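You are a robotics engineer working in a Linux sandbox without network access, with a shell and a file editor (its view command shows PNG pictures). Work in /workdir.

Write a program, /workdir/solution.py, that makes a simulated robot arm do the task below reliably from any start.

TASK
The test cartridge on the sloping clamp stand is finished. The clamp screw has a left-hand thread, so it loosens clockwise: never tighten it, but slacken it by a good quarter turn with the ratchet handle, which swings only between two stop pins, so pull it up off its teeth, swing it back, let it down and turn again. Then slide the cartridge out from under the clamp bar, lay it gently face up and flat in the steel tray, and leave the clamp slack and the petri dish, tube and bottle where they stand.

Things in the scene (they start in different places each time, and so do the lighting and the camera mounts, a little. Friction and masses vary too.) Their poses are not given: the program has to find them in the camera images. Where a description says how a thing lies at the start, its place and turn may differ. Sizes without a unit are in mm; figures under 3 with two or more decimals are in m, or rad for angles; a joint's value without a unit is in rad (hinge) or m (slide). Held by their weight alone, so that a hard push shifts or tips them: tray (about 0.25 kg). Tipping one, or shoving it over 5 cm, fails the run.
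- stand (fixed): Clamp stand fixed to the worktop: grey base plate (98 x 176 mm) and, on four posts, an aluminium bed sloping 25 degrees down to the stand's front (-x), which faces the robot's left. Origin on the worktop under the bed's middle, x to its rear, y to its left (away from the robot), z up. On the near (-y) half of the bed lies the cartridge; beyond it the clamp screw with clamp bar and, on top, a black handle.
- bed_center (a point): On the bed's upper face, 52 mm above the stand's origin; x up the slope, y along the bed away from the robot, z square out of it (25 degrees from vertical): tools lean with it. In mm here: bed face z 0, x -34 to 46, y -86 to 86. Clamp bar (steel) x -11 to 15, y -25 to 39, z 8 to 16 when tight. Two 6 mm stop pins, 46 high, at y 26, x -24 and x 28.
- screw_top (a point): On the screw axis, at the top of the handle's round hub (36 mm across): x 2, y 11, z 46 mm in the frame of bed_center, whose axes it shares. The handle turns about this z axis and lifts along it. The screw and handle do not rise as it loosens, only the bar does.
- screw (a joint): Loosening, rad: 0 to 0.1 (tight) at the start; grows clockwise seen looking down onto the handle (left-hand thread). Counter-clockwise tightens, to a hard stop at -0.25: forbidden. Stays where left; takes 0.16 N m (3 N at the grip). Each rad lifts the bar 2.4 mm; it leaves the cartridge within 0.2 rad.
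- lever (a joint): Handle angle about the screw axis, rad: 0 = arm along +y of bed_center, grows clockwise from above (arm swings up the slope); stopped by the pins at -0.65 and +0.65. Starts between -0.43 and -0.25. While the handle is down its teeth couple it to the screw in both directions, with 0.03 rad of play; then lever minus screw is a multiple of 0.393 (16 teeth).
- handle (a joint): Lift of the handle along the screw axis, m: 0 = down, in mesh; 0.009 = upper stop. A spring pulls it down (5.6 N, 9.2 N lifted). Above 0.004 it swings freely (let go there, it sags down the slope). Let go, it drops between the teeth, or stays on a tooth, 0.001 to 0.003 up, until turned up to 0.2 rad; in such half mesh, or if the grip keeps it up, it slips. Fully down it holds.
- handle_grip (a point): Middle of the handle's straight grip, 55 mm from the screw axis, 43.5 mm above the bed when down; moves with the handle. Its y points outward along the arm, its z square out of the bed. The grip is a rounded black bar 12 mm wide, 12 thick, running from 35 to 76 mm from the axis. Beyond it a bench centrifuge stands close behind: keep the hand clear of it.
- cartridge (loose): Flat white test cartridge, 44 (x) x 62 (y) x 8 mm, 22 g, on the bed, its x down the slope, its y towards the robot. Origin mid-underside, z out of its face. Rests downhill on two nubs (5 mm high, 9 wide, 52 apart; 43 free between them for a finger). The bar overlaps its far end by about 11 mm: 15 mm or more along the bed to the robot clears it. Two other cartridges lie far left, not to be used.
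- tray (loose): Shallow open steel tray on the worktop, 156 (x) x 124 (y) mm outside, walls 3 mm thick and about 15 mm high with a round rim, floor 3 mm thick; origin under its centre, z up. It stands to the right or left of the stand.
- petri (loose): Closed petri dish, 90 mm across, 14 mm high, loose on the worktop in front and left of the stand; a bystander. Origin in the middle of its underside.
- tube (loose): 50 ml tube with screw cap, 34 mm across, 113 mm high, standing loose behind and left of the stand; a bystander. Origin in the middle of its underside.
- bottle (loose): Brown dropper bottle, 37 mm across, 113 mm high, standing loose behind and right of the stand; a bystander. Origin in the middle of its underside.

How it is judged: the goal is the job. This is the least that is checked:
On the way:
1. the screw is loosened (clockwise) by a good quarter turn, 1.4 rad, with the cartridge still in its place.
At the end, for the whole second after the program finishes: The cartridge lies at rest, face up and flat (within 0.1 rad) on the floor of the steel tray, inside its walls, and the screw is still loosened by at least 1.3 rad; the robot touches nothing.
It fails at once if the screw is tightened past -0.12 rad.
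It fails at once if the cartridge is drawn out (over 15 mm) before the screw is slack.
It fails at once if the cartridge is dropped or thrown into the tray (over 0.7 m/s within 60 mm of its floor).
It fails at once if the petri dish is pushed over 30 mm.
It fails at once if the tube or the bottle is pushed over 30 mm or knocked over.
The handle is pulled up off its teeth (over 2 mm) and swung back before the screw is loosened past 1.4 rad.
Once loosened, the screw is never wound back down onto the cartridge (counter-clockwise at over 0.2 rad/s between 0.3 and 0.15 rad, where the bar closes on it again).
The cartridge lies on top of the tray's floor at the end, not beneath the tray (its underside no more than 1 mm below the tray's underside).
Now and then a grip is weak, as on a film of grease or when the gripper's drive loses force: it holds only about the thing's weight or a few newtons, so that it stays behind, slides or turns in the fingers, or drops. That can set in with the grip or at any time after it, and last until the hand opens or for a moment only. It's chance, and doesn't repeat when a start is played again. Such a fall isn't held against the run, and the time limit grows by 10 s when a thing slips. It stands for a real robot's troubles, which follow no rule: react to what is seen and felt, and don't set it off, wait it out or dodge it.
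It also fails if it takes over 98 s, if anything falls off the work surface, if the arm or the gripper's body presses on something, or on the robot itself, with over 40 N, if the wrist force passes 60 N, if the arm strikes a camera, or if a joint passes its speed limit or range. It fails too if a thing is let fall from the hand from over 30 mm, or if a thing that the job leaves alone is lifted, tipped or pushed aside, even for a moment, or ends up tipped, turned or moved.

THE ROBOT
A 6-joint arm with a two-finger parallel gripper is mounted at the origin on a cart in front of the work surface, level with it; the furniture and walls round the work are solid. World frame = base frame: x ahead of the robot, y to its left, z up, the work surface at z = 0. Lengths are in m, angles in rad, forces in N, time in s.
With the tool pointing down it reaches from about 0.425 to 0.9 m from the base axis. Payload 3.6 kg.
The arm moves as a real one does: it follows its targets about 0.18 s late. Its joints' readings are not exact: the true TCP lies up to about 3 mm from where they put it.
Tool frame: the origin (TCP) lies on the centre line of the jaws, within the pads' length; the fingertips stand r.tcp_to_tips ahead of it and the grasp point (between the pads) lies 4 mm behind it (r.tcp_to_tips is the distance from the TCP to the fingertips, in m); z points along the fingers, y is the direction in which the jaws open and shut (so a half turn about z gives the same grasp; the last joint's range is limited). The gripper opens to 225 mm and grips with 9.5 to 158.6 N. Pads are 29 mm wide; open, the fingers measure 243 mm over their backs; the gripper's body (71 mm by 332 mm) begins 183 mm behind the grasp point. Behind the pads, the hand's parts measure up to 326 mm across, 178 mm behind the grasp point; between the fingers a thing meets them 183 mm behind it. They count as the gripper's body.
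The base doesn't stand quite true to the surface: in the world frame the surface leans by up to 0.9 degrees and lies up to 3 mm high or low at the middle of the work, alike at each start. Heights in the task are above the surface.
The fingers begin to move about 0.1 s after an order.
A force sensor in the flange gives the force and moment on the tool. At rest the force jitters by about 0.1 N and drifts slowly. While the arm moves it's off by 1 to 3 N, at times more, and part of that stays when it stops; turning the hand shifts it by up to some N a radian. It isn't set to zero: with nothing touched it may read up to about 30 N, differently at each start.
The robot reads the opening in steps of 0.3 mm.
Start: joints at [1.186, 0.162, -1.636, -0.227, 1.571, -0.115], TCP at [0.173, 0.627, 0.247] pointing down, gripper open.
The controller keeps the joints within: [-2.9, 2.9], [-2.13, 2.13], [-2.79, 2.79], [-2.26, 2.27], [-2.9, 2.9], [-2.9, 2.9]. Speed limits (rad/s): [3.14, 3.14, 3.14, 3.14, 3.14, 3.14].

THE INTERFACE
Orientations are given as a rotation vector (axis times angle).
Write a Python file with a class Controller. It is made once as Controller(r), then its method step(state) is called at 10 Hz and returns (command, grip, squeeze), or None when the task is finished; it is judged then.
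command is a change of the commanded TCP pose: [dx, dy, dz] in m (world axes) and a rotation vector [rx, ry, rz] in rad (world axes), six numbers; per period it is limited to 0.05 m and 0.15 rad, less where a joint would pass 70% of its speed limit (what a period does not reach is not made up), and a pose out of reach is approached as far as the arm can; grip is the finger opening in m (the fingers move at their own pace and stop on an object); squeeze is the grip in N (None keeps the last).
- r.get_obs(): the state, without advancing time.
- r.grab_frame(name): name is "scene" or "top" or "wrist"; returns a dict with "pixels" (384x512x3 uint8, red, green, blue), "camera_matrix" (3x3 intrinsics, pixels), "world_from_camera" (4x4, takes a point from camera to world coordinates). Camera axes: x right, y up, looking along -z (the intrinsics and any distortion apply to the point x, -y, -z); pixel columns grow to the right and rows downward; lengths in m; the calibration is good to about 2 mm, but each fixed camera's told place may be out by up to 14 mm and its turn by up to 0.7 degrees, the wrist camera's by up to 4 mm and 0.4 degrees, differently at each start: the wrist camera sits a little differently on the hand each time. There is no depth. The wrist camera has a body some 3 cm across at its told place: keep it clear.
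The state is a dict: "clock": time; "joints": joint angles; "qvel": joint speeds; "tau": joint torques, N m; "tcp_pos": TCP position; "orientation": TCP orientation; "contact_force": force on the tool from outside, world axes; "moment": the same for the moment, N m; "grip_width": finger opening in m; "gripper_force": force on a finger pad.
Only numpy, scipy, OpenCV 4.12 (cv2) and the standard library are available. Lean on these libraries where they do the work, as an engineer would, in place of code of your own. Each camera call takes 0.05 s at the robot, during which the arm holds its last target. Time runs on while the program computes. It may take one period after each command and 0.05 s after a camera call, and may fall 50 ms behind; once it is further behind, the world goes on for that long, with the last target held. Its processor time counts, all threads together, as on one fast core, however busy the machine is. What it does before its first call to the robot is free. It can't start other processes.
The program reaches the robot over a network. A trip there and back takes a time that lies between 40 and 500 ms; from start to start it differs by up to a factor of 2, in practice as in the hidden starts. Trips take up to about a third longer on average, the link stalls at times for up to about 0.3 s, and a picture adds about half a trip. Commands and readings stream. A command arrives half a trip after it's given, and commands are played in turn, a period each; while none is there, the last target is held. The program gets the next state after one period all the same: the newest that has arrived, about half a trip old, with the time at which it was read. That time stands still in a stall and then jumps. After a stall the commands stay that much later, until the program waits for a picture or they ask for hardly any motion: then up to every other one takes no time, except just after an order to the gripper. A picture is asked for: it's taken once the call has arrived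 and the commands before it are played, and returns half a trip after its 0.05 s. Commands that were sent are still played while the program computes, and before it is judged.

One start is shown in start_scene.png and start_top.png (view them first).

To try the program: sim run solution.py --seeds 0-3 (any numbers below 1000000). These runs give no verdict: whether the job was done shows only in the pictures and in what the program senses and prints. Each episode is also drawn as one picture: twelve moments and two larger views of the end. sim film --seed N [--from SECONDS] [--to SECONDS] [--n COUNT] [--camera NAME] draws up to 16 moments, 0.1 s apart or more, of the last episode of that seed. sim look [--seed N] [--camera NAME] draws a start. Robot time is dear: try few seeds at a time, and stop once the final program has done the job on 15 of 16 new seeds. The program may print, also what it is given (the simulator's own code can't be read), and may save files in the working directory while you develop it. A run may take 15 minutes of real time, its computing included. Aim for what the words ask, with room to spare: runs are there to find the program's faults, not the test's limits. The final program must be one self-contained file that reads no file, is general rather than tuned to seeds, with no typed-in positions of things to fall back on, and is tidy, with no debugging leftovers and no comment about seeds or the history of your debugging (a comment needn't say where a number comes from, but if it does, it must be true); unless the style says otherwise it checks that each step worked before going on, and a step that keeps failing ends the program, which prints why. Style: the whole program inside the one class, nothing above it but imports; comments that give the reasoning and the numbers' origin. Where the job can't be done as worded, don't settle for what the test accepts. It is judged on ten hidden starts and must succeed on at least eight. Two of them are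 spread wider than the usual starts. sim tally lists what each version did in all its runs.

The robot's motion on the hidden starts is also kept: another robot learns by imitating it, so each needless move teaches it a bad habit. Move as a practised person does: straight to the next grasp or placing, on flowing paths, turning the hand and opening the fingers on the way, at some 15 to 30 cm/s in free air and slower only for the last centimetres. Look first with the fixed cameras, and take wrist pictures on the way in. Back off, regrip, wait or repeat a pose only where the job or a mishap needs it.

View /workdir/start_scene.png

View /workdir/start_top.png

```bash
cd /workdir; ls -la; sim --help; sim run --help; sim look --help; sim film --help; nproc; python3 -V
```

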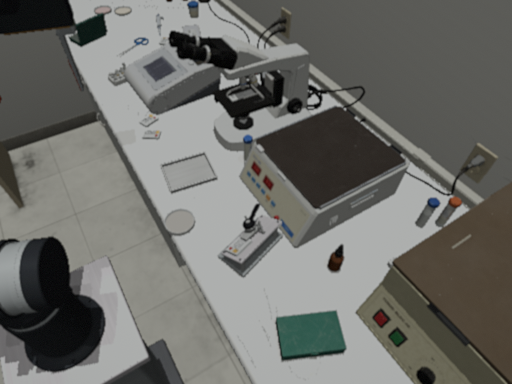

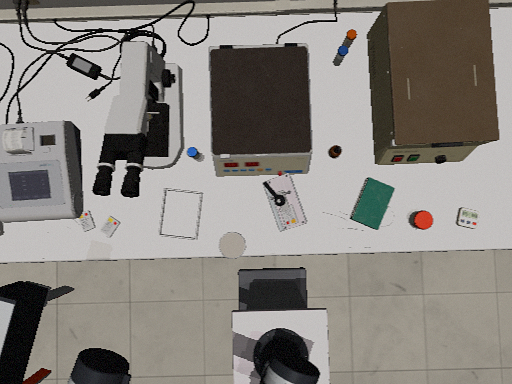

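```text
total 572
drwxr-xr-x  3 agent agent   4096 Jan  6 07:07 .
drwxr-xr-x 23 root  root    4096 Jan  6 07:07 ..
drwxr-xr-x  2 agent agent   4096 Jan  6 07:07 pics
-rw-r--r--  1 agent agent 239499 Jan  1  1970 start_scene.png
-rw-r--r--  1 agent agent 330374 Jan  1  1970 start_top.png
usage: sim [-h] {run,look,film,tally} ...

positional arguments:
  {run,look,film,tally}

options:
  -h, --help            show this help message and exit
usage: sim run [-h] [--seeds SEEDS] [--film] program

positional arguments:
  program

options:
  -h, --help     show this help message and exit
  --seeds SEEDS
  --film
usage: sim look [-h] [--seed SEED] [--camera CAMERA]

options:
  -h, --help       show this help message and exit
  --seed SEED
  --camera CAMERA
usage: sim film [-h] [--seed SEED] [--from START] [--to STOP] [--n N]
                [--camera CAMERA]

options:
  -h, --help       show this help message and exit
  --seed SEED
  --from START
  --to STOP
  --n N
  --camera CAMERA
4
Python 3.13.15
```

```bash
cd /workdir; mkdir -p d; cat > probe0.py <<'E'
import numpy as np, pickle, os, time
class Controller:
    def __init__(s,r):
        s.r=r
        print([a for a in dir(r) if not a.startswith('_')], r.tcp_to_tips)
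        o=r.get_obs(); print(o)
        f={n:r.grab_frame(n) for n in ('scene','top','wrist')}
        for n in f: print(n,f[n]['camera_matrix'],f[n]['world_from_camera'],f[n].keys(), r.get_obs()['clock'])
        k=len([x for x in os.listdir('/workdir/d') if x.startswith('s')])
        pickle.dump((o,f),open('/workdir/d/s%d_%d.pkl'%(k,os.getpid()),'wb'))
    def step(s,st): return None
E
sim run probe0.py --seeds 0; ls d pics; sim look --seed 1; sim tally
```

```text
seed 0: ran (2.14 s)
  peaks (forces smoothed over 0.04 s; joint_speed as a share of its limit): {'wrist_N': 0.29, 'joint_speed': 0.0}
  printed:
    ['Unreachable', 'get_obs', 'grab_frame', 'tcp_to_tips'] 0.008
    {'clock': 0.0, 'joints': array([ 1.18568664,  0.16183003, -1.63626869, -0.22641625,  1.57080663,
           -0.11535628]), 'qvel': array([ 0.00075498, -0.00053504, -0.00191137, -0.00076763, -0.00146371,
           -0.0001271 ]), 'tau': array([-7.37991788e-01, -5.07769625e+01,  4.08255455e+01, -1.10867176e+01,
           -5.91548660e-02,  2.80469642e-03]), 'tcp_pos': array([0.17314617, 0.62625216, 0.24605403]), 'orientation': array([ 2.49962650e+00,  1.90228460e+00, -1.20543473e-03]), 'contact_force': array([  6.84553913,  13.23291419, -22.16996511]), 'moment': array([ 0.3359635 , -0.41581216, -0.14291036]), 'gripper_force': 0.0, 'grip_width': 0.224924}
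    scene [[363.32641474   0.         252.31588402]
     [  0.         363.32641474 197.86447011]
     [  0.           0.           1.        ]] [[ 0.84226939  0.44109207 -0.30987103  0.24304967]
     [-0.5375448   0.64424252 -0.54405621 -0.50720074]
     [-0.04034679  0.62481146  0.77973251  0.88608128]
     [ 0.          0.          0.          1.        ]] dict_keys(['pixels', 'camera_matrix', 'world_from_camera']) 0.775
    top [[420.09656753   0.         255.02037216]
     [  0.         420.09656753 182.5193952 ]
     [  0.           0.           1.        ]] [[-3.00555560e-03  9.98784537e-01 -4.91977129e-02  5.25465347e-01]
     [-9.99994679e-01 -3.06429443e-03 -1.11855368e-03  7.72784908e-02]
     [-1.26795040e-03  4.91940893e-02  9.98788433e-01  1.43488922e+00]
     [ 0.00000000e+00  0.00000000e+00  0.00000000e+00  1.00000000e+00]] dict_keys(['pixels', 'camera_matrix', 'world_from_camera']) 0.775
    wrist [[276.70675639   0.         251.25144744]
     [  0.         276.70675639 192.20506023]
     [  0.           0.           1.        ]] [[ 9.63574297e-01  2.61965655e-01  5.38383700e-02  1.86210369e-01]
     [-2.67440177e-01  9.44275455e-01  1.91884385e-01  7.08735508e-01]
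     [-5.71132759e-04 -1.99293405e-01  9.79939698e-01  5.31773098e-01]
     [ 0.00000000e+00  0.00000000e+00  0.00000000e+00  1.00000000e+00]] dict_keys(['pixels', 'camera_matrix', 'world_from_camera']) 0.775
1 run
d:
s0_860.pkl

pics:
picture: /workdir/pics/look_1.png
version 1, probe0.py: 1 runs, on seeds 0; peak wrist force 0 N, highest fall 0 mm, largest shift of a thing to be left alone 0 mm
The program as it stands hasn't run.
```

View /workdir/pics/look_1.png

```bash
cd /workdir; for s in 2 3 4 5 6 7 8 9 10 11 12 13; do sim look --seed $s --camera top; mv pics/look_$s*.png d/top_$s.png; done; ls pics d; python3 -c "
import cv2,pickle,glob
print(cv2.imread('d/top_2.png').shape,cv2.imread('pics/look_1.png').shape)
o,f=pickle.load(open(glob.glob('d/s0*')[0],'rb'))
cv2.imwrite('v.png',cv2.resize(f['wrist']['pixels'][...,::-1],None,fx=2,fy=2))
"
```

View /workdir/v.png

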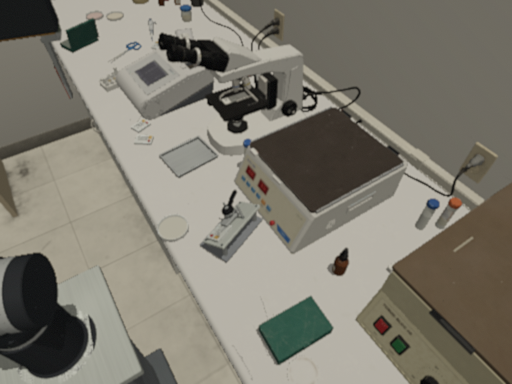

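```text
picture: /workdir/pics/look_2.png
picture: /workdir/pics/look_3.png
picture: /workdir/pics/look_4.png
picture: /workdir/pics/look_5.png
picture: /workdir/pics/look_6.png
picture: /workdir/pics/look_7.png
picture: /workdir/pics/look_8.png
picture: /workdir/pics/look_9.png
picture: /workdir/pics/look_10.png
picture: /workdir/pics/look_11.png
picture: /workdir/pics/look_12.png
picture: /workdir/pics/look_13.png
d:
s0_860.pkl
top_10.png
top_11.png
top_12.png
top_13.png
top_2.png
top_3.png
top_4.png
top_5.png
top_6.png
top_7.png
top_8.png
top_9.png

pics:
look_1.png
(384, 512, 3) (384, 512, 3)
```

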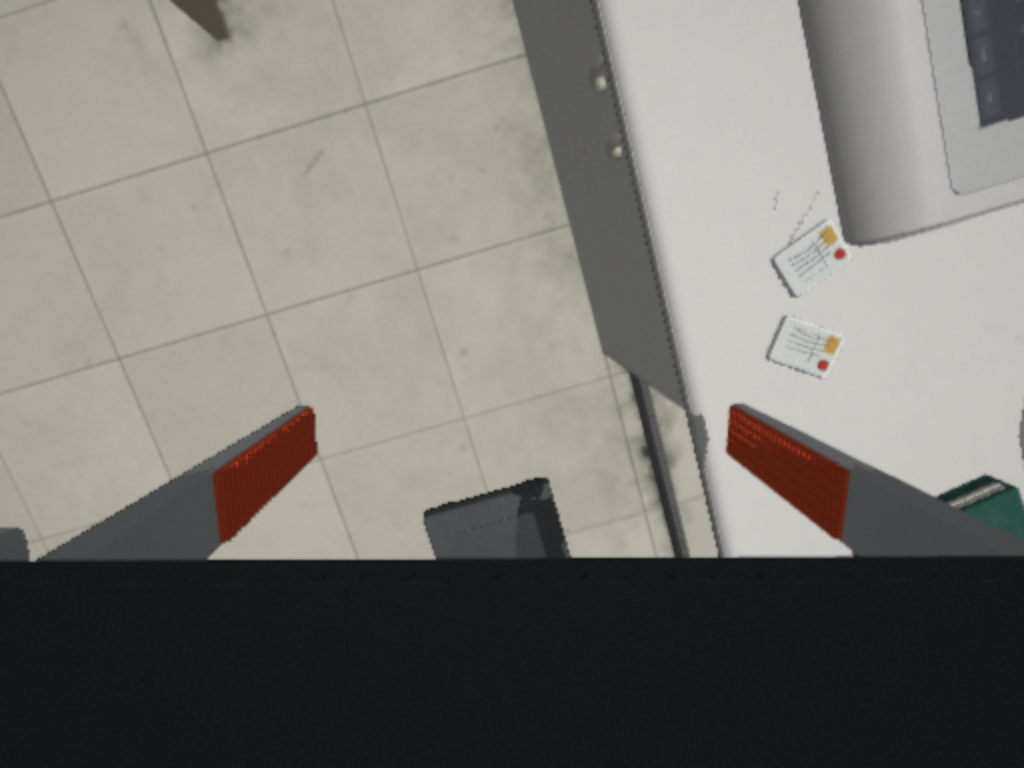

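```bash
cd /workdir; python3 -c "
import cv2,numpy as np
t=[cv2.resize(cv2.imread('d/top_%d.png'%i)[120:280,130:430],None,fx=2,fy=2,interpolation=cv2.INTER_CUBIC) for i in range(2,14)]
cv2.imwrite('v.png',np.vstack([np.hstack(t[i*3:i*3+3]) for i in range(4)]))
"
```

View /workdir/v.png

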